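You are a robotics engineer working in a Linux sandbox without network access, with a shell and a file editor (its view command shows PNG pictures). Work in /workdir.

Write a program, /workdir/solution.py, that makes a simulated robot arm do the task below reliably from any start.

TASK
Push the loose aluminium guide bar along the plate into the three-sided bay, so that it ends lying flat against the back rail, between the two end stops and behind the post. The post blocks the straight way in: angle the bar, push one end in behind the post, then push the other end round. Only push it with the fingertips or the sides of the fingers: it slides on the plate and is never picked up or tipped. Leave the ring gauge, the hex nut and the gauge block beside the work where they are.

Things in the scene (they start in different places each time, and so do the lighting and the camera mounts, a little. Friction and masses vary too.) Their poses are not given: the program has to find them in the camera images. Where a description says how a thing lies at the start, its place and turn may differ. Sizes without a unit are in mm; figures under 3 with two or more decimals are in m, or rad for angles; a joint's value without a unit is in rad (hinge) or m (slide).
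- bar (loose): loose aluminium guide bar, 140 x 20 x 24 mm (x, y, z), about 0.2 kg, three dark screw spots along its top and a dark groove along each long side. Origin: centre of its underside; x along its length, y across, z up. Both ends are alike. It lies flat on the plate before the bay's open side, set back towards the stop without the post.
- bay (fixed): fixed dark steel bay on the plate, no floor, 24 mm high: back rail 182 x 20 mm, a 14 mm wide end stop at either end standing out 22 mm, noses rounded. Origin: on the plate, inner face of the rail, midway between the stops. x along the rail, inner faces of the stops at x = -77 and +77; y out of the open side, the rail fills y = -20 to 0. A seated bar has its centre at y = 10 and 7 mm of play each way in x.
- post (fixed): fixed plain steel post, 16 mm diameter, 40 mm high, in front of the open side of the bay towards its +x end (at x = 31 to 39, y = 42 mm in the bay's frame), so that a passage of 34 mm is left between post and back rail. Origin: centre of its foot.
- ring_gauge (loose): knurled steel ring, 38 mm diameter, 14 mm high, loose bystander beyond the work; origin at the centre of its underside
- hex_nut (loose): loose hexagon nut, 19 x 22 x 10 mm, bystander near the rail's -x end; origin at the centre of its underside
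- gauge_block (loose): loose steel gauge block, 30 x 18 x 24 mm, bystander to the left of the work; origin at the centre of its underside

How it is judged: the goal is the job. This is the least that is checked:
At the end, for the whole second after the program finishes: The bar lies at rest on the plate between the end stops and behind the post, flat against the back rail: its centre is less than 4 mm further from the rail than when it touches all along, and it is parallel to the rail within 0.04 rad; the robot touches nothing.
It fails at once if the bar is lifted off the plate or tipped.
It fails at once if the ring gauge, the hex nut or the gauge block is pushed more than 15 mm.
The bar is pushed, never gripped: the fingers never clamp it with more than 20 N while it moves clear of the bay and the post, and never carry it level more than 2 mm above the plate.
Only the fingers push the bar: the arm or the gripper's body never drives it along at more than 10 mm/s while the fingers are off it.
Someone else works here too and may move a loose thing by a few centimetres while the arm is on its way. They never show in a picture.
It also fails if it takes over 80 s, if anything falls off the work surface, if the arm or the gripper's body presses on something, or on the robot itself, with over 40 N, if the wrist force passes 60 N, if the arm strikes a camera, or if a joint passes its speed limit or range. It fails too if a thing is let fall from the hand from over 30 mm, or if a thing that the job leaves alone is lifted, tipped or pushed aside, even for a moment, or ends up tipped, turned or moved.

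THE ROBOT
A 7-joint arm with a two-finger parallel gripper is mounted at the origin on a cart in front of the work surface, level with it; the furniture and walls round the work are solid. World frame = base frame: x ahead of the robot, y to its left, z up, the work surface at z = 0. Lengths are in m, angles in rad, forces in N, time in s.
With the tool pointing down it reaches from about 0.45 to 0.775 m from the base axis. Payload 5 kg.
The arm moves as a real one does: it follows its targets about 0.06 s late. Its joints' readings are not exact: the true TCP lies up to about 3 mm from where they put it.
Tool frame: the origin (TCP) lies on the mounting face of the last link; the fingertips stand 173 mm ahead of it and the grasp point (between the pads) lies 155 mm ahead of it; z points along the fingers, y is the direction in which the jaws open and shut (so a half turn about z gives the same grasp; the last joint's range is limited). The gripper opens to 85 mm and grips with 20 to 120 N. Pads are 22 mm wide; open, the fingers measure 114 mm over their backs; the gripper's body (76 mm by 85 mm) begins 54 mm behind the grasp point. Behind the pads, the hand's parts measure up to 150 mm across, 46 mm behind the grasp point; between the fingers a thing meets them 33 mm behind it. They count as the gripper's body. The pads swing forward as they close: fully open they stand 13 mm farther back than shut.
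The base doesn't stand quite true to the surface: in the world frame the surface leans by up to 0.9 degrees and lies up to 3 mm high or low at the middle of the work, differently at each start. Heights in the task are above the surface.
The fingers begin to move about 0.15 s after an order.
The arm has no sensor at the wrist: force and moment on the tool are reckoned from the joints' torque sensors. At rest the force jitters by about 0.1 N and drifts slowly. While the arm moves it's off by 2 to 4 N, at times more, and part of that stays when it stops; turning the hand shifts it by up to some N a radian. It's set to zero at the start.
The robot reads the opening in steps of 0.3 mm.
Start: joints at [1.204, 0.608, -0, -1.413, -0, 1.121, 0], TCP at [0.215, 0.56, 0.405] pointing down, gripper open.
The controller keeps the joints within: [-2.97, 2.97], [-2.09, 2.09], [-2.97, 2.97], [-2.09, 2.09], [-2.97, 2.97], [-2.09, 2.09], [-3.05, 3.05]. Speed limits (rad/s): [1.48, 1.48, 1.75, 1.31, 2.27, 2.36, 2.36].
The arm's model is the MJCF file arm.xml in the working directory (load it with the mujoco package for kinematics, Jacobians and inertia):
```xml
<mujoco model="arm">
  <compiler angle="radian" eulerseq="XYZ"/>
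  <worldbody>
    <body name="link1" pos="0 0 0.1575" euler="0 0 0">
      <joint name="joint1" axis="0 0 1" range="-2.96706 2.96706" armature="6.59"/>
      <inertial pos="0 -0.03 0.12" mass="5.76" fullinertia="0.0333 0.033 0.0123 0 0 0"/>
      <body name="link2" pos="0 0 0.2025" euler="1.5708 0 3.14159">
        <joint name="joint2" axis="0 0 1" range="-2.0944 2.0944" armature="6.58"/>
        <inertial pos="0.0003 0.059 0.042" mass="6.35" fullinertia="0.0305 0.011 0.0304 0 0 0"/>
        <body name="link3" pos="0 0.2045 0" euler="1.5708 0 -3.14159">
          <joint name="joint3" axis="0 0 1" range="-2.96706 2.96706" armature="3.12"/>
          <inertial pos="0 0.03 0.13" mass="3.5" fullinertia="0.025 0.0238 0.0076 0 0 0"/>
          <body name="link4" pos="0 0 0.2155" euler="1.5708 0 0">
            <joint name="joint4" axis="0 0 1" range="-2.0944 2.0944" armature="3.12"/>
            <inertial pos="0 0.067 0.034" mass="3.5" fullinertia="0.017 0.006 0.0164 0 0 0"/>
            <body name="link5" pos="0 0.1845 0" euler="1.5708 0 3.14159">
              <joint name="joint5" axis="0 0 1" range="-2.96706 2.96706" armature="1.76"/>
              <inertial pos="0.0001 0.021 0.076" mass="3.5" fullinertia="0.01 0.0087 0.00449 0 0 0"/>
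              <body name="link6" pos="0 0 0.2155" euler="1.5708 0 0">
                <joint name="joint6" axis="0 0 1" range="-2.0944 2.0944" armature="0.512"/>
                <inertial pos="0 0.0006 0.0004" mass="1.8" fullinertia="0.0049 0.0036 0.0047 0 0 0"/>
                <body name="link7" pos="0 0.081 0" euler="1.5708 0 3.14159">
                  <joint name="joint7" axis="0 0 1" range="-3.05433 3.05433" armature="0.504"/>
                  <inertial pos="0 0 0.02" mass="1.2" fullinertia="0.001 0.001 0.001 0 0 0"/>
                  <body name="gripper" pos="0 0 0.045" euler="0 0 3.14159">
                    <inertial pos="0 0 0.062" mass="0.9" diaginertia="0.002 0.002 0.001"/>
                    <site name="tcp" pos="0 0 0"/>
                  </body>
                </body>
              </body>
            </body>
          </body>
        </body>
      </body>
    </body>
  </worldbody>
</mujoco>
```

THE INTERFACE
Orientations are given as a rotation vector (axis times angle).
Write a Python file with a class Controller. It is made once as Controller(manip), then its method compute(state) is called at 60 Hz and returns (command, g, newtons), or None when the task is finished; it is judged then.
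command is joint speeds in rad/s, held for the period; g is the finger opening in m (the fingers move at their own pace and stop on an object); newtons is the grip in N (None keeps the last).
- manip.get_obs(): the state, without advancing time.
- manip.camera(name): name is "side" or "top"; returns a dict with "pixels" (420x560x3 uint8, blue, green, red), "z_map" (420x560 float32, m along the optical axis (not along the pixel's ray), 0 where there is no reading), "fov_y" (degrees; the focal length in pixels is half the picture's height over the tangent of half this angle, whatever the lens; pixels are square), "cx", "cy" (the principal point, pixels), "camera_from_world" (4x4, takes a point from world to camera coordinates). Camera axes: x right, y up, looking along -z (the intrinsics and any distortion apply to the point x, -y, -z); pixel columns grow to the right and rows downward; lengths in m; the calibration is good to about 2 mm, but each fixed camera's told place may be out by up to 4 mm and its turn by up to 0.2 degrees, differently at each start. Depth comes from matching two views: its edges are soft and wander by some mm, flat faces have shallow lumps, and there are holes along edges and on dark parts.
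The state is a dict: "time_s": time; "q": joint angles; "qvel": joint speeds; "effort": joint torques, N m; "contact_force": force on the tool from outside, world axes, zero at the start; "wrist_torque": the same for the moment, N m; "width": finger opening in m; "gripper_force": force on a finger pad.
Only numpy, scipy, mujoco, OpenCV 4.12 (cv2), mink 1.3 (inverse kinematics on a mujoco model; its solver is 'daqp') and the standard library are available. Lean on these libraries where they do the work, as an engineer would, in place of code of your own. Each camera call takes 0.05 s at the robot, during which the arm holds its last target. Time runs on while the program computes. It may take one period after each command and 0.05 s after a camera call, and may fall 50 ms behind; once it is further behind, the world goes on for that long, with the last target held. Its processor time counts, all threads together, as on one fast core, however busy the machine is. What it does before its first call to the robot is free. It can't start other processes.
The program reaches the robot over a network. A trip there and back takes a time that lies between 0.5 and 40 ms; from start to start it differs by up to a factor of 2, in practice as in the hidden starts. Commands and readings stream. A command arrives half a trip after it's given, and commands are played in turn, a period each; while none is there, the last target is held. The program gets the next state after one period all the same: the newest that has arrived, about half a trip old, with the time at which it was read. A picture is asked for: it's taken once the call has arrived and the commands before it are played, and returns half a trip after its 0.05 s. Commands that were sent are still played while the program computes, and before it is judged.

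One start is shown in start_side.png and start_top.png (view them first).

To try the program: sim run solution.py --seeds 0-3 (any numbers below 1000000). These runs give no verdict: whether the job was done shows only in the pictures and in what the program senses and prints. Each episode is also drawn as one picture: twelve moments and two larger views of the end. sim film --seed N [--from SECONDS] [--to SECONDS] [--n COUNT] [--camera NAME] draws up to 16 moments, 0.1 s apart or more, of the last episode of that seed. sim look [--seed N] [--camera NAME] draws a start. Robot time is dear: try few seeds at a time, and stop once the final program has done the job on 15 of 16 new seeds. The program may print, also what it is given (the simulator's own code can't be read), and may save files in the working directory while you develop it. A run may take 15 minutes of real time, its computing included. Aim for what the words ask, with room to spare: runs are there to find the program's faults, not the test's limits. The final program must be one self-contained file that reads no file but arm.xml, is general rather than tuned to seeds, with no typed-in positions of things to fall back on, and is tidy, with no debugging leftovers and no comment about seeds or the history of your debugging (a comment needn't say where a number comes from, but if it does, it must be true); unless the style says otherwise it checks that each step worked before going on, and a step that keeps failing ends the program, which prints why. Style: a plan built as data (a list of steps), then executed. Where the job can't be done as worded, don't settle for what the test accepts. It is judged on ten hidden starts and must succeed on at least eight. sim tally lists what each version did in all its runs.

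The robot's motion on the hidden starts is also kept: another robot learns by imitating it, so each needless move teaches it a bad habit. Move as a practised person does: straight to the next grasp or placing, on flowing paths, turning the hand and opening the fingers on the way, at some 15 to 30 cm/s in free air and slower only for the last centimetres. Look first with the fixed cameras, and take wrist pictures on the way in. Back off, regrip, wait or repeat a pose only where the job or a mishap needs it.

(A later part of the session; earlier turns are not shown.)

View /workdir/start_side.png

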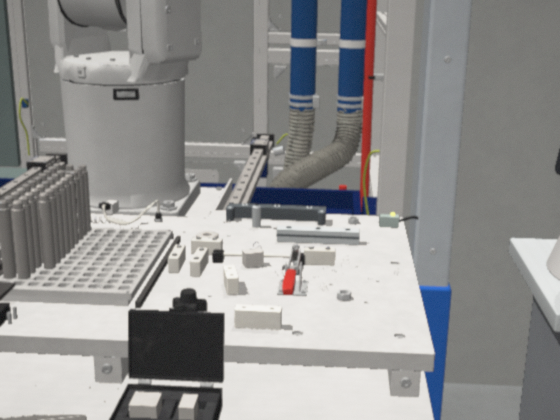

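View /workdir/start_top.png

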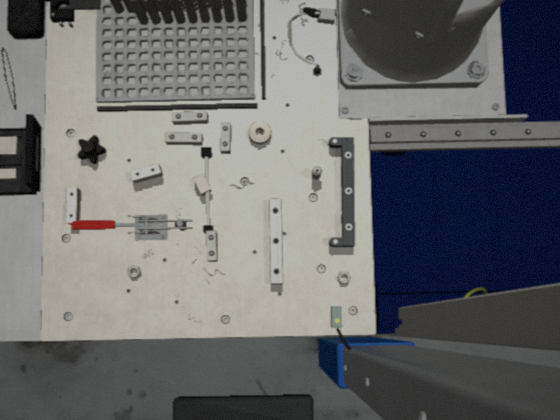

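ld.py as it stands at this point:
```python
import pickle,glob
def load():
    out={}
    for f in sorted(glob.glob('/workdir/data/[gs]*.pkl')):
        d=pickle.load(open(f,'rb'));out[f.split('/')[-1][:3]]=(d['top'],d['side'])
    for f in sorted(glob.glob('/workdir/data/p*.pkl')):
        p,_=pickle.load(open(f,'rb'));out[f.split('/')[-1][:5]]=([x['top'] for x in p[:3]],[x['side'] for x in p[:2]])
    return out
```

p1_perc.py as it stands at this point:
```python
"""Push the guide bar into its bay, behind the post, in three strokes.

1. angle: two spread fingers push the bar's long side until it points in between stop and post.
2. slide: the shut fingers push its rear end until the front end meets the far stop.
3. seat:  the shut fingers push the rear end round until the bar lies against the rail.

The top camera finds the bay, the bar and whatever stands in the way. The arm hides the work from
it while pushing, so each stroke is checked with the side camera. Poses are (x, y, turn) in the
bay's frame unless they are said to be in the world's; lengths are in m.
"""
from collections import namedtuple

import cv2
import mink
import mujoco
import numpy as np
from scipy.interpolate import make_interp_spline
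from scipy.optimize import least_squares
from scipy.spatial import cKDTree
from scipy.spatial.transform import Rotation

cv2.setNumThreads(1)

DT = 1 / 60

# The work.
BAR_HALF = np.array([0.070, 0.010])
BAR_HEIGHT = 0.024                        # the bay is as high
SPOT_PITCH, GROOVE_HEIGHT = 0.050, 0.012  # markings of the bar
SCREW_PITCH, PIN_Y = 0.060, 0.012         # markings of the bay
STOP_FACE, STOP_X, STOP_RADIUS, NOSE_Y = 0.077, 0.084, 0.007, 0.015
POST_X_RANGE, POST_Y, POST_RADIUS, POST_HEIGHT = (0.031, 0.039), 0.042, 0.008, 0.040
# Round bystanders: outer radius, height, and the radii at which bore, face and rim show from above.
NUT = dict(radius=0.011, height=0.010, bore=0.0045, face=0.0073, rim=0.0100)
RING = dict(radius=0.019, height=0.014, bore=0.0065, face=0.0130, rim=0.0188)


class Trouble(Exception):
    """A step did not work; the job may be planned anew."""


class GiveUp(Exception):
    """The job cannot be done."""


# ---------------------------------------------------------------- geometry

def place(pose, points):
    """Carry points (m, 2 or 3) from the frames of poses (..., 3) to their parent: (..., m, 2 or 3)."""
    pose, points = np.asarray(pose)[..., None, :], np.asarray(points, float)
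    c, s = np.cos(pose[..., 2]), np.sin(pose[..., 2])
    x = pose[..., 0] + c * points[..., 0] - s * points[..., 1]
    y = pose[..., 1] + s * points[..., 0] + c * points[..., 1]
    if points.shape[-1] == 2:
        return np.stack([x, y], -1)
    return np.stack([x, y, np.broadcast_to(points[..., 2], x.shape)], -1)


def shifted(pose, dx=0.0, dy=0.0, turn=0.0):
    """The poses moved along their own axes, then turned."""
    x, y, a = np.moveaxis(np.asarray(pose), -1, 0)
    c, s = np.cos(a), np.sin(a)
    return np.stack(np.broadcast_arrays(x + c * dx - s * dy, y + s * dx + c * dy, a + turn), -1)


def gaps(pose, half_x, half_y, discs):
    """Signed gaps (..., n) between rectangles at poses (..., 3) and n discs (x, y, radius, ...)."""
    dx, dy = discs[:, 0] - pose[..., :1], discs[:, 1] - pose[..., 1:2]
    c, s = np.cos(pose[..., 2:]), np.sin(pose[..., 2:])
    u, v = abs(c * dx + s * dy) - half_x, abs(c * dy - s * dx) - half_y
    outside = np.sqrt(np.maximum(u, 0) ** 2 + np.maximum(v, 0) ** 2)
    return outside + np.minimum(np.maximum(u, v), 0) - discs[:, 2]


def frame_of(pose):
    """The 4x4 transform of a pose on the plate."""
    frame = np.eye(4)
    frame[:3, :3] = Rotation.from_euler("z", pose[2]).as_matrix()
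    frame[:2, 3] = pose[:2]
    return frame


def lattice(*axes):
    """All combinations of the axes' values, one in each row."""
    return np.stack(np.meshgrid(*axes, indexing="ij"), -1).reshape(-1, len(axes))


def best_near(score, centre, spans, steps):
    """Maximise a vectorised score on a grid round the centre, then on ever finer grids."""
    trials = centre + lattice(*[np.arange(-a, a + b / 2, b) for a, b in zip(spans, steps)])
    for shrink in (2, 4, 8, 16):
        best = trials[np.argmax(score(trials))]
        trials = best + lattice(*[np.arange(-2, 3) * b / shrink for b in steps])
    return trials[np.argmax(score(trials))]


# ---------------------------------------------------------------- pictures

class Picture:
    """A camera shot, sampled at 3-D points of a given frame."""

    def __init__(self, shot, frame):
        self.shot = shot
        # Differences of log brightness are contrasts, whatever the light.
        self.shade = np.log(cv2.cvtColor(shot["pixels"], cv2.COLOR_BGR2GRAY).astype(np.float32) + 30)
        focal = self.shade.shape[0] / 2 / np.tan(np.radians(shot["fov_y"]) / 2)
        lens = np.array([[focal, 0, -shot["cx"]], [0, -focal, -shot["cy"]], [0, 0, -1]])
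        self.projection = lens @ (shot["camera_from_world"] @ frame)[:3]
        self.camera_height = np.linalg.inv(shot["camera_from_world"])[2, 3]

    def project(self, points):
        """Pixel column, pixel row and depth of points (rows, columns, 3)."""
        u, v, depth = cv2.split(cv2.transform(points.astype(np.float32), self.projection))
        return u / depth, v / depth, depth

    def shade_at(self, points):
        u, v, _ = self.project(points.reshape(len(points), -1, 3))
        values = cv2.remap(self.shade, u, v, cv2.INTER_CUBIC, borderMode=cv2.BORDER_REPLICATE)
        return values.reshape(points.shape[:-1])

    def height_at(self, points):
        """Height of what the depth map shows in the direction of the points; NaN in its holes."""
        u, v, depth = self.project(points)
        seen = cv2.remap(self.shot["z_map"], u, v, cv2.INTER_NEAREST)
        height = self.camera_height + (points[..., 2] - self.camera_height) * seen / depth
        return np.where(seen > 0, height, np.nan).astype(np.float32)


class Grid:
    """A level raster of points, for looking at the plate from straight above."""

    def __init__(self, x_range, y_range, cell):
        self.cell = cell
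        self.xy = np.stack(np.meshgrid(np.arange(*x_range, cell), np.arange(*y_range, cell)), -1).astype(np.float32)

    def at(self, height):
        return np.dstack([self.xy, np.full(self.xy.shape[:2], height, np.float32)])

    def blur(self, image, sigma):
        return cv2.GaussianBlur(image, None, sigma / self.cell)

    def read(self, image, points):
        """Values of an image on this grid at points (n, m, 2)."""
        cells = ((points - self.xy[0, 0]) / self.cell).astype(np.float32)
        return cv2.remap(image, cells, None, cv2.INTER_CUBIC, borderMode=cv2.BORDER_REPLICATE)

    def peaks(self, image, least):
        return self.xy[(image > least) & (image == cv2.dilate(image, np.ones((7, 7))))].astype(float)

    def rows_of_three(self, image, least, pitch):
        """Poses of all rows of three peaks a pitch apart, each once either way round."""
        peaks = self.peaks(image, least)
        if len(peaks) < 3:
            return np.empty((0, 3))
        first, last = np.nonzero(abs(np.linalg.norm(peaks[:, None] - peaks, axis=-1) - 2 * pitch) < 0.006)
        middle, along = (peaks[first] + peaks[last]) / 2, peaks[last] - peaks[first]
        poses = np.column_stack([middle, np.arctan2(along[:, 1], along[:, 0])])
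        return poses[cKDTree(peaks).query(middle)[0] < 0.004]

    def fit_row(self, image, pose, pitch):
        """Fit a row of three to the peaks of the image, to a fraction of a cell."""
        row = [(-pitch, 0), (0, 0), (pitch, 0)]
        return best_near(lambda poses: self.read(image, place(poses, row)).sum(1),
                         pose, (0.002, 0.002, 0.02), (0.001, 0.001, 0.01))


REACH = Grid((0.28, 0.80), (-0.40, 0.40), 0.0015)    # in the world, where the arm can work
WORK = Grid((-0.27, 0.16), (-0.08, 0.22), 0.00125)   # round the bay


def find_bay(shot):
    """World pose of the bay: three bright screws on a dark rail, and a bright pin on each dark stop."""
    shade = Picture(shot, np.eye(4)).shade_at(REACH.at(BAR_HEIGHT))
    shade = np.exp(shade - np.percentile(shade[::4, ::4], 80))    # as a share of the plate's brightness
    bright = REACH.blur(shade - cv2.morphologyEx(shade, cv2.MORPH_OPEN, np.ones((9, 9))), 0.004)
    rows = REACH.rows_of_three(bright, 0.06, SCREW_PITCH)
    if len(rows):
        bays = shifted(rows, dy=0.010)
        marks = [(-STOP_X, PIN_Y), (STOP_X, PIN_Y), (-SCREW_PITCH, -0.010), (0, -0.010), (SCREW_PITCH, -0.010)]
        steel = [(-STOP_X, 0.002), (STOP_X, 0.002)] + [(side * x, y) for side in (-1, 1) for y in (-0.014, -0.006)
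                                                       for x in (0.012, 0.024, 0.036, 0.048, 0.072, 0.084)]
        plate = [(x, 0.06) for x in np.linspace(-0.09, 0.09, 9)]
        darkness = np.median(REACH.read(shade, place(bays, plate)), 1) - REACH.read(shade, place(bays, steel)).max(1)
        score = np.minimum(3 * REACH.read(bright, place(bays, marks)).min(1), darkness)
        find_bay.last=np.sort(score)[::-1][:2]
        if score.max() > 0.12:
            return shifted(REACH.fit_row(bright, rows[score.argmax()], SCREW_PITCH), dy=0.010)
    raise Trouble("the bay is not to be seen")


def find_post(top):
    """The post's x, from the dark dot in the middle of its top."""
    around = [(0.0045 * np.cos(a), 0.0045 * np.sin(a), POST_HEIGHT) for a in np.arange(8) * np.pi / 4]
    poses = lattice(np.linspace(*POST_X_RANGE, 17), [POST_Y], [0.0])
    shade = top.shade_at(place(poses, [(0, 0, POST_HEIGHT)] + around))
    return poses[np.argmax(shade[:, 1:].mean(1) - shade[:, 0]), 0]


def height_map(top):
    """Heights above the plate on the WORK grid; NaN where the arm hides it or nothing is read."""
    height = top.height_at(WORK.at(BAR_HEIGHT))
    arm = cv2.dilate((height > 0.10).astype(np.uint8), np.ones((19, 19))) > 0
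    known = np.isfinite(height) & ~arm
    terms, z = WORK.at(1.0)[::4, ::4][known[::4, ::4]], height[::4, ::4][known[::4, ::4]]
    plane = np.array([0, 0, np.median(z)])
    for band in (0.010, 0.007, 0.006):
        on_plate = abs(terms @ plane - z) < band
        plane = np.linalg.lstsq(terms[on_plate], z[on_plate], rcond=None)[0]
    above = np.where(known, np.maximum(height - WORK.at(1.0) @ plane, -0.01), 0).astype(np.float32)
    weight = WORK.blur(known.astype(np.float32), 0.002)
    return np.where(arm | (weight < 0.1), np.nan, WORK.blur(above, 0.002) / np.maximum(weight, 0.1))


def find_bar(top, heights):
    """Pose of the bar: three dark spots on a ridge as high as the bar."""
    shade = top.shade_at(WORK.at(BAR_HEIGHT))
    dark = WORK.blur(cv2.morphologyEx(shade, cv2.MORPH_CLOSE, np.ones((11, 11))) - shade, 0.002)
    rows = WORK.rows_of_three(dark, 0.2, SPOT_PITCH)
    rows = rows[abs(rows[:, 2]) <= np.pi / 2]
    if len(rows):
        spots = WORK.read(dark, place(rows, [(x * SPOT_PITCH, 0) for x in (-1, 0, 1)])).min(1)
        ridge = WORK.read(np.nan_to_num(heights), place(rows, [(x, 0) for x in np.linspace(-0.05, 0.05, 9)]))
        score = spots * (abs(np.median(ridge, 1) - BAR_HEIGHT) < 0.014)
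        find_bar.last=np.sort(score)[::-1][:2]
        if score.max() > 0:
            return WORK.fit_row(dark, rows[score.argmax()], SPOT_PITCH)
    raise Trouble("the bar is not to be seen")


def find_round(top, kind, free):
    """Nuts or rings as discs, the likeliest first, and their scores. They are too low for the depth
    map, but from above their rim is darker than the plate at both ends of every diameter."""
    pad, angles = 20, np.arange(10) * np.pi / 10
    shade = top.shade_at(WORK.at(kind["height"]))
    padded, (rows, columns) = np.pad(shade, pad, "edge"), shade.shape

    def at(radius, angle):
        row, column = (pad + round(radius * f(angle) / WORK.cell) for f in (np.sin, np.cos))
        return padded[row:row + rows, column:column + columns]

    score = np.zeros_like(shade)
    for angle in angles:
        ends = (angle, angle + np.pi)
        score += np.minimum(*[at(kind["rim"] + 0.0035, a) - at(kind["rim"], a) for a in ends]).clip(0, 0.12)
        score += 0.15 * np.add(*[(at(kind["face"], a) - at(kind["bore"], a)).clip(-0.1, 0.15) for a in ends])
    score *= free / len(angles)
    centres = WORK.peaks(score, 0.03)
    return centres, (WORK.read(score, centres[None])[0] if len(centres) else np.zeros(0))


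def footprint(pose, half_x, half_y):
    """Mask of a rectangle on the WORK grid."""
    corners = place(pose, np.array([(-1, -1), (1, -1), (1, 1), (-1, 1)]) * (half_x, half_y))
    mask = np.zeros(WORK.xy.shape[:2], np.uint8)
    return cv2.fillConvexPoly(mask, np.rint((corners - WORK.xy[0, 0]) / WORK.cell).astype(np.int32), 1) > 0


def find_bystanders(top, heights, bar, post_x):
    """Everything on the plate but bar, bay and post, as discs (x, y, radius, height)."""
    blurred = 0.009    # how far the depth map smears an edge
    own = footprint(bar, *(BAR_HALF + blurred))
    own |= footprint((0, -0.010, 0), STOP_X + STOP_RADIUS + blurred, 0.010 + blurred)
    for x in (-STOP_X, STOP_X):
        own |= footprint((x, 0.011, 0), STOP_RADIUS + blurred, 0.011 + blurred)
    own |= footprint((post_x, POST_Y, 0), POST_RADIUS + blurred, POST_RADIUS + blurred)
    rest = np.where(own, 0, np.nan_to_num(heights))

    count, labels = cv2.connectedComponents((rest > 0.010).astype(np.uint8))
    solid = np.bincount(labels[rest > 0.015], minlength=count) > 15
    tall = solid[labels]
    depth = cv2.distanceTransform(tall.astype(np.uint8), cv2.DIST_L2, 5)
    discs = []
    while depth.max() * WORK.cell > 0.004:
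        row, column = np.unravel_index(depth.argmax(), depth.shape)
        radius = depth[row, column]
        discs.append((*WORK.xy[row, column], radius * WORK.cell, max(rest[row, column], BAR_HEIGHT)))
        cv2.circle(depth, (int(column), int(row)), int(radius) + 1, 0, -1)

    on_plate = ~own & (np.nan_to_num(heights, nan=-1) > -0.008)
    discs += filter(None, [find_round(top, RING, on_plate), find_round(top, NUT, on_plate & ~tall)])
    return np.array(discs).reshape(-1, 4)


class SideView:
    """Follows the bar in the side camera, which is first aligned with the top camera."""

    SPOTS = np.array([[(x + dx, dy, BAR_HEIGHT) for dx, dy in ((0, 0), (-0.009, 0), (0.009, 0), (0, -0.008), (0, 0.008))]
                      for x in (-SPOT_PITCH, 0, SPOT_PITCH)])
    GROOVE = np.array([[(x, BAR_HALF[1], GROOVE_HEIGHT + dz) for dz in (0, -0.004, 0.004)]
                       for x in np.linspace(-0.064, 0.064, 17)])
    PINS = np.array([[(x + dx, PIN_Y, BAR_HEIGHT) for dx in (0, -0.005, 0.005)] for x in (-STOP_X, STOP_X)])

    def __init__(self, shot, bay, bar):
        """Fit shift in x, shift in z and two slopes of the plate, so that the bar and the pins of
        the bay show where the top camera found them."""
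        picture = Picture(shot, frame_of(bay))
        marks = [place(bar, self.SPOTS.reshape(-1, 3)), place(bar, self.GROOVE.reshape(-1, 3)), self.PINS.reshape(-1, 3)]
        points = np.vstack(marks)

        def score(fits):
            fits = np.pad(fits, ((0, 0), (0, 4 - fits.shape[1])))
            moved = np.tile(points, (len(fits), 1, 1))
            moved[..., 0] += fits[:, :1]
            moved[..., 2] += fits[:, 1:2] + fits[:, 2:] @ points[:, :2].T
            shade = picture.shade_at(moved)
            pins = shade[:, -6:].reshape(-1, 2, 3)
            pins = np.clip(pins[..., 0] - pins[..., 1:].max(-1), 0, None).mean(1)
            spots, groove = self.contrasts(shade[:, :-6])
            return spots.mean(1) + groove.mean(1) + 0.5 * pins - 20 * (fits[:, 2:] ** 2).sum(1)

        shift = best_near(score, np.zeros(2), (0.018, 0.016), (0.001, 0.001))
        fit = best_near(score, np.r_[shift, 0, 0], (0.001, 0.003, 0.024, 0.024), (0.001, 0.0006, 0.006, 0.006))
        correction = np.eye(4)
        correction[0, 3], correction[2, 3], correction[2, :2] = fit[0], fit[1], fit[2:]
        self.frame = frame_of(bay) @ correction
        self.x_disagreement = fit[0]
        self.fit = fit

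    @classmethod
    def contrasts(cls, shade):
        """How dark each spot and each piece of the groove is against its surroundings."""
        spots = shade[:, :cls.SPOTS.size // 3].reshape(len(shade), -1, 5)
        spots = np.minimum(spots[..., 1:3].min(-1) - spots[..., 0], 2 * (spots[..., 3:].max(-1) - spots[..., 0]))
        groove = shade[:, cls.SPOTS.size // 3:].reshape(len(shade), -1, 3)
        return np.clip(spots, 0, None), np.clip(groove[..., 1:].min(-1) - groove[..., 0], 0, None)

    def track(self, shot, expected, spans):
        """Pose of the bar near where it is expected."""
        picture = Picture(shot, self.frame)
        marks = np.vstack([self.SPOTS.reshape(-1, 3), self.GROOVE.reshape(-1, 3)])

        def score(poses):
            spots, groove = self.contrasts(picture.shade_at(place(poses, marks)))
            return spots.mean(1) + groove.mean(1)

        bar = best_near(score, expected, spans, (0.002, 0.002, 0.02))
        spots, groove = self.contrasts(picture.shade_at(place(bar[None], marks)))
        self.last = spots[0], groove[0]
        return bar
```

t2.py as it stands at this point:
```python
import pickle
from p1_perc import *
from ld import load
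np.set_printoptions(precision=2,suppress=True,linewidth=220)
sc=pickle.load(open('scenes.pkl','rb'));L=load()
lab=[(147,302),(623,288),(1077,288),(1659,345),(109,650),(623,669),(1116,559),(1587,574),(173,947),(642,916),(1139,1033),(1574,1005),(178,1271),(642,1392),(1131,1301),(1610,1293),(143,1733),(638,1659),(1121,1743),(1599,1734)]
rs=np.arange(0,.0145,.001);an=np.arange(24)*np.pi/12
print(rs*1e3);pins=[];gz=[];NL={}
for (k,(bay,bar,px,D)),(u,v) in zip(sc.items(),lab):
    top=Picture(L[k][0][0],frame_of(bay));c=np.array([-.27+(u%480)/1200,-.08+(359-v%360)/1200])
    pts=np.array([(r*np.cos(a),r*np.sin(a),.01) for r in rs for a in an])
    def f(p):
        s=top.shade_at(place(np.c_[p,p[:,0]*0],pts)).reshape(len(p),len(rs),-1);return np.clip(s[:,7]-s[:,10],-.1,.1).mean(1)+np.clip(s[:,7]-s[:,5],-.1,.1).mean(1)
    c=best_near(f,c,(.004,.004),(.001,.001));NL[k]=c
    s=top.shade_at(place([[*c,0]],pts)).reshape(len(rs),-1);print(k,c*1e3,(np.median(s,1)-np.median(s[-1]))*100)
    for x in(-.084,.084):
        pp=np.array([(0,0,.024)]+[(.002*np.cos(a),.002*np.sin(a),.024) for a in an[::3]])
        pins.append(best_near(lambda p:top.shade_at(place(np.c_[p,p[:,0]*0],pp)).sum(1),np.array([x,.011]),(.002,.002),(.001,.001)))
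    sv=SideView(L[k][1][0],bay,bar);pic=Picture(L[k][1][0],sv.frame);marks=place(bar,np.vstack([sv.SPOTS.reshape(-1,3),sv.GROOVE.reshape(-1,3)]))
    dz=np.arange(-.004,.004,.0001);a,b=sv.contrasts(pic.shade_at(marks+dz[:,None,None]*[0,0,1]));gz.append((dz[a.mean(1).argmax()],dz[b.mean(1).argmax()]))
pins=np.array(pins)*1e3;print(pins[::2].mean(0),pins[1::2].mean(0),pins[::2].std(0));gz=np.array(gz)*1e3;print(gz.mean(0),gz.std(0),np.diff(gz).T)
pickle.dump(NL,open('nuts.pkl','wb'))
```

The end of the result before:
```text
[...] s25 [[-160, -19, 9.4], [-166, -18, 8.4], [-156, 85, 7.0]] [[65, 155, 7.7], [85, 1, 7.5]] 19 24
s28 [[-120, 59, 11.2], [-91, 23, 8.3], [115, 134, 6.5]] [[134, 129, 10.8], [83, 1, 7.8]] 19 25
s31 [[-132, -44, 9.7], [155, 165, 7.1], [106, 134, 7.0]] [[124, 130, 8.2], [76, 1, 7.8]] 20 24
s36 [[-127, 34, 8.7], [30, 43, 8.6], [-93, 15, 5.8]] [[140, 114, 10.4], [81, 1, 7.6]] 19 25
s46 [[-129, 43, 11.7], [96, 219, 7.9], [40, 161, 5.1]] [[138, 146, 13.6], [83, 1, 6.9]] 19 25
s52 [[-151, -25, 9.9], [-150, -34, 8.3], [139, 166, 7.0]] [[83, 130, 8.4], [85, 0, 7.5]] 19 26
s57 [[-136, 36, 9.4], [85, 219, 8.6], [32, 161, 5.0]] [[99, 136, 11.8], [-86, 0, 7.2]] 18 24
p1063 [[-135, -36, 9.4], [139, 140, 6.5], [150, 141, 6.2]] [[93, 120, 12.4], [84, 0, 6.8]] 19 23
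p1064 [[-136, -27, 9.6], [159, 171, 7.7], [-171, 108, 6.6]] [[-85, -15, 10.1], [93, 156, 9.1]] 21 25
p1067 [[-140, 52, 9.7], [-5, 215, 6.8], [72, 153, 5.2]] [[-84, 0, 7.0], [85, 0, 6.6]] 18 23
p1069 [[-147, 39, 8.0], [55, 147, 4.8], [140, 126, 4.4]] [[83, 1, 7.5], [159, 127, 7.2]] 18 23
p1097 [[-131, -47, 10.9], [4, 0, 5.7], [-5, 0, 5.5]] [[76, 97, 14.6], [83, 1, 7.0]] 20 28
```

```bash
cd /workdir; python - <<'E'
s=open('p1_perc.py').read()
a=s.index("def find_round");b=s.index("def footprint")
s=s[:a]+'''def roundness(top, kind):
    """How much each cell of the WORK grid looks like the middle of a nut or a ring. These are too low
    for the depth map, but their rim is darker than the plate at both ends of every diameter."""
    pad, angles = 20, np.arange(10) * np.pi / 10
    shade = top.shade_at(WORK.at(kind["height"]))
    padded, (rows, columns) = np.pad(shade, pad, "edge"), shade.shape

    def at(radius, angle):
        row, column = (pad + round(radius * f(angle) / WORK.cell) for f in (np.sin, np.cos))
        return padded[row:row + rows, column:column + columns]

    score = np.zeros_like(shade)
    for angle in angles:
        ends = (angle, angle + np.pi)
        score += np.minimum(*[at(kind["rim"] + 0.0035, a) - at(kind["rim"], a) for a in ends]).clip(0, 0.12)
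        score += 0.15 * np.add(*[(at(kind["face"], a) - at(kind["bore"], a)).clip(-0.1, 0.15) for a in ends])
    return score / len(angles)


'''+s[b:]
a=s.index("    count, labels = cv2.conn");b=s.index("class SideView")
s=s[:a]+'''    count, labels, stats, centres = cv2.connectedComponentsWithStats((rest > 0.010).astype(np.uint8))
    solid = np.bincount(labels[rest > 0.014], minlength=count) > 15
    discs = []
    for label in np.flatnonzero(solid):
        blob = labels == label
        height = max(rest[blob].max(), BAR_HEIGHT)
        centre = WORK.xy[0, 0] + centres[label] * WORK.cell
        in_the_way = 0 < centre[1] < bar[1] and centre[0] < post_x
        if in_the_way and stats[label, cv2.CC_STAT_AREA] * WORK.cell ** 2 < 8 * BLOCK_HALF.prod():
            discs += block_discs(fit_block(top, centre))
            continue
        depth = cv2.distanceTransform(blob.astype(np.uint8), cv2.DIST_L2, 5)
        while depth.max() * WORK.cell > 0.004:
            row, column = np.unravel_index(depth.argmax(), depth.shape)
            discs.append((*WORK.xy[row, column], depth[row, column] * WORK.cell + 0.003, height))
            cv2.circle(depth, (int(column), int(row)), int(depth[row, column]) + 1, 0, -1)

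    x, y = np.moveaxis(WORK.xy, -1, 0)
    on_plate = ~own & (np.nan_to_num(heights, nan=-1) > -0.008)
    low = on_plate & (cv2.dilate(solid[labels].astype(np.uint8), np.ones((11, 11))) == 0)
    nuts = roundness(top, NUT) * low
    searches = [(NUT, nuts * (x < -STOP_X) * (y < bar[1]), 0.05),    # by the rail's end
                (NUT, nuts * (x < 0) * (y > bar[1]), 0.08),          # a stray one, where the fingers come down
                (RING, roundness(top, RING) * on_plate * (x > 0) * (y > POST_Y), 0.065)]
    for kind, score, least in searches:
        if score.max() > least:
            discs.append((*WORK.xy.reshape(-1, 2)[score.argmax()], kind["radius"], kind["height"]))
    return np.array(discs).reshape(-1, 4)


'''+s[b:]
s=s.replace("def find_bystanders",'''def fit_block(top, centre):
    """Pose of the gauge block from the outline of its top, which is truer than the depth map."""
    a, b = BLOCK_HALF
    edges = [((t * a, side * b), (0, side)) for side in (-1, 1) for t in np.linspace(-0.85, 0.85, 9)]
    edges += [((side * a, t * b), (side, 0)) for side in (-1, 1) for t in np.linspace(-0.75, 0.75, 5)]
    points = np.array([(*np.add(spot, np.multiply(normal, d)), BLOCK_HEIGHT)
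                       for d in (-0.0025, 0.001) for spot, normal in edges])

    def score(poses):
        inside, outside = np.split(top.shade_at(place(poses, points)), 2, axis=1)
        return np.clip(inside - outside, -0.02, 0.1).mean(1) - 0.5 * inside.std(1)

    return best_near(score, np.r_[centre, 0], (0.0075, 0.0075, np.pi / 2), (0.0015, 0.0015, 0.12))


def block_discs(pose):
    """Discs that fill the gauge block out to its corners."""
    a, b = BLOCK_HALF
    spots = [(x, 0, b) for x in (b - a, 0, a - b)]
    spots += [(i * (a - 0.002), j * (b - 0.002), 0.002) for i in (-1, 1) for j in (-1, 1)]
    return [(*shifted(pose, x, y)[:2], radius, BLOCK_HEIGHT) for x, y, radius in spots]


def find_bystanders''').replace("# Round bystanders","BLOCK_HALF, BLOCK_HEIGHT = np.array([0.015, 0.009]), 0.024\n# Round bystanders")
open('p1_perc.py','w').write(s)
E
cat > p2_plan.py <<'E'


# ---------------------------------------------------------------- planning the strokes

FINGER_WIDTH, FINGER_THICKNESS = 0.022, 0.0145
SHUT = 0.003          # opening at which the two fingers push as one
REACH_MIN = 0.43      # the wrist can come no nearer to the base axis; for less the hand must lean
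SAMPLES = np.linspace(0, 1, 13)

# A stroke: the bar's poses along it, and the hand's, whose x is the direction in which the jaws open.
# The first hand pose is where the fingers come down, a little short of the bar.
Stroke = namedtuple("Stroke", "name bar hand opening")

# Shape of the strokes: name, least, most, usual value, and the cost of a unit away from that.
SHAPE = [
    ("front_early", 0, 0.45, 0.08, 0), ("front_midway", 0, 0.45, 0.08, 0), ("front_late", 0, 0.45, 0.08, 0),
    ("rear_early", 0, 0.30, 0.04, 0), ("rear_midway", 0, 0.30, 0.04, 0), ("rear_late", 0, 0.30, 0.04, 0),
    ("drag", -0.35, 0.35, 0.0, 5),              # lengthwise travel to crosswise: within the pads' friction
    ("stance", -0.025, 0.025, 0.0, 80),         # of the spread fingers along the bar
    ("spread", 0.035, 0.085, 0.062, 60),
    ("bend_early", -0.35, 0.35, 0.0, 10), ("bend_late", -0.35, 0.35, 0.0, 10),
    ("end_angle", -0.30, -0.17, -0.235, 20),    # of the bar when it meets the far stop
    ("press", -0.058, 0.008, -0.030, 50),       # where along the bar it is pushed round
]
LEAST, MOST, USUAL, COST = np.array([row[1:] for row in SHAPE]).T
STAGES = {"angle": slice(0, None), "slide": slice(9, None), "seat": slice(12, None)}    # what is left to choose


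def bezier(*values):
    """A Bezier curve through SAMPLES for each row of the control values (n,): (n, samples)."""
    values = [np.asarray(v)[:, None] for v in values]
    while len(values) > 1:
        values = [a + (b - a) * SAMPLES for a, b in zip(values, values[1:])]
    return values[0]


def integral(rates):
    return cumulative_trapezoid(rates, SAMPLES, initial=0)


def with_standoff(hand, dx, dy):
    return np.concatenate([shifted(hand[:, :1], dx, dy), hand], 1)


def angle_stroke(bar, shape):
    """Fingers on either side of the bar's middle carry it along as long as neither end goes backwards."""
    front, rear = bezier(*shape[:, 0:3].T), bezier(*shape[:, 3:6].T)
    drag, stance, spread = shape[:, 6:7], shape[:, 7:8], shape[:, 8]
    across, along = -(front + rear) / 2, drag * 2 * front * rear / (front + rear + 1e-6)
    turn = bar[:, 2:] - integral(front - rear) / (2 * BAR_HALF[0])
    poses = np.stack([bar[:, :1] + integral(along * np.cos(turn) - across * np.sin(turn)),
                      bar[:, 1:2] + integral(along * np.sin(turn) + across * np.cos(turn)), turn], -1)
    hand = shifted(poses, stance, BAR_HALF[1] + FINGER_WIDTH / 2)
    return Stroke("angle", poses, with_standoff(hand, 0, 0.012), spread)


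def slide_stroke(bar, shape):
    """The front end runs on in the direction of the bar, then along the rail; the rear end steers."""
    first, last = bar[:, 2], shape[:, 11]
    turn = bezier(first, (2 * first + last) / 3 + shape[:, 9], (first + 2 * last) / 3 + shape[:, 10], last)
    corner = shifted(bar, BAR_HALF[0], -BAR_HALF[1])
    run = (STOP_FACE + 2 * BAR_HALF[1] * np.sin(last) - corner[:, 0])[:, None]
    y = np.maximum(corner[:, 1:2] + run * integral(np.tan(turn.clip(-1.2, 1.2))), 0)
    poses = shifted(np.stack([corner[:, :1] + run * SAMPLES, y, turn], -1), -BAR_HALF[0], BAR_HALF[1])
    hand = shifted(poses, -BAR_HALF[0] - FINGER_WIDTH / 2, 0.001, -np.pi / 2)
    return Stroke("slide", poses, with_standoff(hand, 0, -0.013), np.full(len(bar), SHUT))


def seat_stroke(bar, shape):
    """The bar swings about its front corner."""
    corner = shifted(bar, BAR_HALF[0], -BAR_HALF[1])
    swing = corner[:, None] * np.column_stack([np.ones_like(SAMPLES), 1 - SAMPLES, 1 - SAMPLES])
    poses = shifted(swing, -BAR_HALF[0], BAR_HALF[1])
    hand = shifted(poses, shape[:, 12:13], BAR_HALF[1] + FINGER_WIDTH / 2)
    return Stroke("seat", poses, with_standoff(hand, 0, 0.007), np.full(len(bar), SHUT))


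class Planner:
    """Shapes the strokes so that bar and fingers keep well clear of everything."""

    def __init__(self, bay, post_x, bystanders):
        self.bay, self.bystanders = bay, bystanders
        self.post = np.array([(post_x, POST_Y, POST_RADIUS, POST_HEIGHT)])
        self.stop = np.array([(-STOP_X, y, STOP_RADIUS, BAR_HEIGHT) for y in (NOSE_Y, 0.005, -0.005)])
        self.fixed = np.vstack([self.post, self.stop])
        near = (bystanders[:, 0] < 0.08) & (bystanders[:, 1] > -0.03)
        self.loose = np.vstack([bystanders[near], (1, 1, 0, 0)])    # never empty

    @staticmethod
    def strokes(stage, bar, shapes):
        """The strokes from a stage on, for each of the shapes."""
        makers = [angle_stroke, slide_stroke, seat_stroke][list(STAGES).index(stage):]
        strokes, bars = [], np.tile(bar, (len(shapes), 1))
        for make in makers:
            strokes.append(make(bars, shapes))
            bars = strokes[-1].bar[:, -1]
        return strokes

    def clearances(self, stroke):
        """Least gap at each pose of the stroke, with the gap wished for: a list of pairs."""
        aside = (stroke.opening[:, None] + FINGER_THICKNESS) / 2
        fingers = np.concatenate([shifted(stroke.hand, side * aside) for side in (-1, 1)], 1)
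        finger = FINGER_THICKNESS / 2, FINGER_WIDTH / 2
        wishes = {"angle": (0.016, 0.014, 0.018, 0.014), "slide": (0.014, 0.008, 0.014, 0.010),
                  "seat": (0.010, 0.003, 0.014, 0.010)}[stroke.name]
        found = (gaps(stroke.bar[:, 1:], *BAR_HALF, self.loose), gaps(stroke.bar[:, 1:], *BAR_HALF, self.fixed),
                 gaps(fingers, *finger, self.loose), gaps(fingers, *finger, self.fixed))
        return [(gap.min(-1), wish) for gap, wish in zip(found, wishes)]

    def residuals(self, stage, bar, shapes):
        """What is to be made small, weighed like millimetres of clearance wanting."""
        terms = [(shapes - USUAL) * COST]
        for stroke in self.strokes(stage, bar, shapes):
            for gap, wish in self.clearances(stroke):
                terms.append(700 * np.maximum(wish - gap, 0) + 2000 * np.maximum(0.004 - gap, 0))
            corner = shifted(stroke.bar, BAR_HALF[0], -BAR_HALF[1])
            reach = np.linalg.norm(place(self.bay, stroke.hand[:, [0, -1], :2].reshape(-1, 2)), axis=-1).reshape(-1, 2)
            if stroke.name == "angle":
                terms += [1000 * np.maximum(0.014 - corner[..., 1], 0),                # short of the rail
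                          1000 * np.maximum(abs(shapes[:, 7:8]) + 0.018 - shapes[:, 8:9] / 2, 0),    # astride the middle
                          300 * np.maximum(REACH_MIN - reach, 0),
                          20 * np.diff(shapes[:, :6].reshape(-1, 2, 3)).reshape(-1, 4),
                          8 * shapes[:, :6]]
            elif stroke.name == "slide":
                travel = np.diff(stroke.bar[..., 0], axis=1)
                steering = 2 * BAR_HALF[0] * np.diff(stroke.bar[..., 2], axis=1) / np.maximum(travel, 1e-3)
                terms += [2 * steering, 30 * np.maximum(abs(steering) - 0.45, 0),
                          500 * corner[:, -4:, 1],                                      # guided by the rail in good time
                          20 * (stroke.bar[:, :1, 2] + 0.37),
                          30 * np.maximum(REACH_MIN - reach, 0) + 300 * np.maximum(0.32 - reach, 0)]
        return np.hstack(terms)

    def improve(self, stage, bar, shape, rounds):
        free = STAGES[stage]
        scale = (MOST - LEAST)[free]

        def residuals(rows):
            shapes = np.tile(shape, (len(rows), 1))
            shapes[:, free] = rows
            return self.residuals(stage, bar, shapes)

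        def jacobian(x):
            values = residuals(np.vstack([x, x + np.diag(1e-4 * scale)]))
            return (values[1:] - values[0]).T / (1e-4 * scale)

        fit = least_squares(lambda x: residuals(x[None])[0], shape[free], jacobian, (LEAST[free], MOST[free]),
                            x_scale=scale, ftol=3e-3, max_nfev=rounds)
        shape = shape.copy()
        shape[free] = fit.x
        return fit.cost, shape

    def least_gap(self, stage, bar, shape):
        return min(gap.min() for stroke in self.strokes(stage, bar, shape[None]) for gap, _ in self.clearances(stroke))

    def search(self, stage, bar):
        """The best shape found from the usual one and, where that leaves little room, from many others."""
        fits = [self.improve(stage, bar, USUAL, 25)]
        if self.least_gap(stage, bar, fits[0][1]) < 0.003 or fits[0][0] > 150:
            trials = LEAST + (MOST - LEAST) * np.random.default_rng(0).random((500, len(SHAPE)))
            trials[:, :6] *= trials[:, :6] / MOST[:6]
            costs = (self.residuals(stage, bar, trials) ** 2).sum(1)
            fits += [self.improve(stage, bar, trial, 25) for trial in trials[np.argsort(costs)[:5]]]
        self.last = sorted(round(f[0]) for f in fits)
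        return min(fits, key=lambda fit: fit[0])[1]
E
sed -i 's/from scipy.interpolate import make_interp_spline/from scipy.integrate import cumulative_trapezoid\nfrom scipy.interpolate import make_interp_spline/' p1_perc.py
cat > t6.py <<'E'
import time,pickle
exec(open('p1_perc.py').read()+open('p2_plan.py').read())
from ld import load
np.set_printoptions(precision=1,suppress=True,linewidth=220)
ims=[];scenes={}
def rect(im,P,pose,h,col): cv2.polylines(im,[np.array([P(p) for p in place(pose,np.array([(-1,-1),(1,-1),(1,1),(-1,1)])*h)])],True,col)
for k,(tops,sides) in list(load().items())[:20]:
    bay=find_bay(tops[0]);t=time.process_time();top=Picture(tops[0],frame_of(bay));H=height_map(top);bar=find_bar(top,H);px=find_post(top)
    D=find_bystanders(top,H,bar,px);t1=time.process_time();scenes[k]=(bay,bar,px,D)
    pl=Planner(bay,px,D);sh=pl.search('angle',bar);t2=time.process_time()
    S=pl.strokes('angle',bar,sh[None])
    print(k,int((t1-t)*1e3),int((t2-t1)*1e3),pl.last,sh*[1e3,1e3,1e3,1e3,1e3,1e3,57,1e3,1e3,57,57,57,1e3],'goal',S[0].bar[0,-1]*[1e3,1e3,57],[[min(99,round(g.min()*1e3)) for g,_ in pl.clearances(s)] for s in S])
    im=cv2.cvtColor(np.clip(np.exp(top.shade_at(WORK.at(.024)))-30,0,255).astype(np.uint8),cv2.COLOR_GRAY2BGR);im=cv2.resize(im,None,fx=1.6,fy=1.6)
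    P=lambda p:tuple(np.rint((np.array(p[:2])-WORK.xy[0,0])/WORK.cell*1.6+.3).astype(int).tolist())
    for d in D: cv2.circle(im,P(d),int(d[2]/WORK.cell*1.6),(0,0,255),1)
    for s,col in zip(S,((0,160,0),(255,0,0),(200,0,200))):
        for b in s.bar[0,::4]: rect(im,P,b,BAR_HALF,col)
        for h in s.hand[0,[0,5,9,13]]:
            for sd in(-1,1): rect(im,P,shifted(h,sd*(s.opening[0]+.0145)/2),(.00725,.011),(0,0,0))
    im=im[::-1][:,:480].copy();cv2.putText(im,k,(5,20),0,.7,(0,0,255),2);ims.append(im)
pickle.dump(scenes,open('scenes.pkl','wb'))
cv2.imwrite('a.png',np.vstack([np.hstack(ims[i:i+4]) for i in range(0,20,4)]))
E
OMP_NUM_THREADS=1 python t6.py
```

View /workdir/a.png

```text
g0_ 60 829 [49, 49, 49, 49, 176, 177] [ 86.7  86.8  87.   12.1  16.3  22.5  -0.5  -9.8  53.2  -0.1  -1.7 -13.  -30. ] goal [-89.1  57.2 -19.9] [[21, 21, 6, 41], [69, 4, 74, 9], [71, 5, 41, 28]]
g1_ 53 105 [6] [ 69.9  69.4  69.1  13.3  14.4  15.6  -1.2  -0.   62.   -0.2  -1.8 -13.2 -30. ] goal [-105.1   61.1  -20.2] [[67, 19, 31, 39], [66, 4, 58, 9], [74, 5, 69, 30]]
g2_ 60 102 [6] [ 93.4  92.3  91.3  15.1  18.1  21.3  -3.3  -0.   62.   -0.2  -0.9 -13.3 -30. ] goal [-77.3  53.8 -19.6] [[47, 22, 21, 47], [69, 5, 71, 9], [70, 5, 60, 31]]
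g3_ 57 119 [36] [ 76.3  77.2  78.3  38.1  36.2  34.4   2.2  23.5  82.9  -0.2  -3.1 -12.6 -30. ] goal [-104.4   56.   -20.4] [[37, 14, 9, 45], [76, 4, 69, 8], [87, 5, 83, 27]]
g4_ 59 153 [11] [ 74.7  73.8  73.   10.5  11.4  11.6  -2.1  -6.   47.1  -0.   -3.2 -12.6 -30. ] goal [-103.5   55.2  -20.1] [[28, 14, 17, 34], [45, 4, 24, 8], [93, 5, 69, 27]]
g5_ 57 788 [7, 7, 7, 7, 7, 6341] [ 97.6  97.4  97.4  11.6  12.6  13.5  -0.4   0.   62.   -0.3  -1.5 -13.2 -30. ] goal [-97.   60.3 -20.3] [[69, 21, 29, 41], [69, 4, 61, 9], [99, 5, 99, 30]]
s12 56 793 [46, 46, 46, 46, 46, 144] [ 44.2  44.2  44.6  24.5  22.5  20.5   2.5   8.   62.   -9.   -2.9 -13.9 -30. ] goal [-106.6   84.4  -25.9] [[22, 35, 40, 55], [21, 3, 9, 11], [57, 4, 85, 28]]
s13 65 833 [3879, 3920, 5715, 5724, 10550, 11130] [  2.4 227.1  15.    0.3 132.6   4.5 -19.9   5.8  46.6 -18.2   0.9 -10.  -10.6] goal [-135.4   60.5  -22. ] [[-9, 6, 17, 32], [3, 6, 0, 1], [9, 7, 13, 8]]
s15 60 759 [506, 506, 509, 1306, 1313, 1513] [128.4  72.7  40.4   6.    3.5   0.7   1.4  25.   85.   -4.1  -3.1 -13.3 -30. ] goal [-90.   64.9 -21.9] [[27, 27, -4, 34], [23, 4, 13, 10], [49, 5, 73, 30]]
s17 74 586 [11595, 11667, 13041, 13084, 13788, 15095] [ 32.1   2.9  15.7  67.1   6.4  14.6  18.3   4.4  77.5   1.2   0.8 -17.1   3.1] goal [-70.6  88.9  -3.8] [[17, 39, 18, 62], [19, 20, 13, 69], [-17, -16, 3, 3]]
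s20 59 100 [10] [ 92.9  91.4  90.   29.7  32.8  35.9  -3.7  -0.   62.   -0.2  -0.8 -13.2 -30. ] goal [-71.8  51.3 -19.4] [[58, 21, 26, 49], [67, 4, 58, 9], [91, 5, 99, 29]]
s25 71 269 [13] [ 89.4  87.5  85.8  21.9  20.5  17.9   1.2   0.   62.    0.5  -3.  -12.4 -30. ] goal [-71.8  45.2 -18.1] [[58, 15, 75, 44], [66, 4, 59, 7], [84, 5, 90, 26]]
s28 61 775 [475, 787, 921, 936, 1050, 6231] [ 69.9  61.6  55.7   0.6   7.7  21.7 -18.3  23.5  83.6 -10.2  -3.9 -17.1 -30. ] goal [-77.9  75.9 -27.2] [[14, 32, 18, 24], [15, 0, 2, 20], [48, 2, 63, 26]]
s31 85 1042 [2438, 2835, 3599, 3654, 3726, 4019] [  1.6  84.6 198.2   0.2  25.  146.7 -19.9  -5.   56.6 -10.8  -2.9 -11.7  -3.3] goal [-126.    45.5  -12.3] [[-10, 4, 23, 25], [12, 5, 10, 5], [15, 6, 10, 5]]
s36 55 90 [28] [ 76.9  75.5  74.   20.3  23.1  25.6  -4.    0.   62.   -4.7  -1.2 -14.7 -30. ] goal [-82.1  54.9 -27. ] [[19, 19, 32, 42], [17, 3, 12, 13], [50, 4, 72, 31]]
s46 73 137 [118] [101.6  85.9  84.7   8.4   7.4   6.3   8.5 -13.8  47.6  -7.8  -2.4 -15.2 -30. ] goal [-70.7  58.8 -20.9] [[15, 29, 4, 49], [18, 4, 10, 15], [53, 4, 73, 32]]
s52 73 113 [6] [ 89.   88.9  88.9   7.    7.1   7.2  -0.2   0.   62.   -0.2  -1.7 -13.2 -30. ] goal [-101.2   54.4  -20.2] [[46, 14, 20, 34], [60, 4, 52, 9], [76, 5, 92, 30]]
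s57 71 84 [30] [ 75.1  72.9  70.4  21.5  27.4  33.   -5.8   0.   62.   -4.3  -1.  -13.8 -30. ] goal [-92.7  56.9 -29.1] [[18, 15, 19, 35], [15, 3, 12, 11], [59, 4, 81, 28]]
p1063 70 136 [8] [ 93.3  91.9  90.6  13.9  17.1  20.8  -4.5   0.   62.   -0.2  -0.8 -13.2 -30. ] goal [-72.7  51.8 -19.4] [[67, 21, 30, 50], [96, 4, 73, 9], [99, 5, 99, 29]]
p1064 70 54 [11] [ 74.3  74.5  74.8  34.7  34.5  34.3   0.7  -0.   62.   -0.3  -2.9 -12.5 -30. ] goal [-106.2   63.3  -20.6] [[57, 20, 35, 40], [54, 4, 47, 8], [63, 5, 93, 27]]
```

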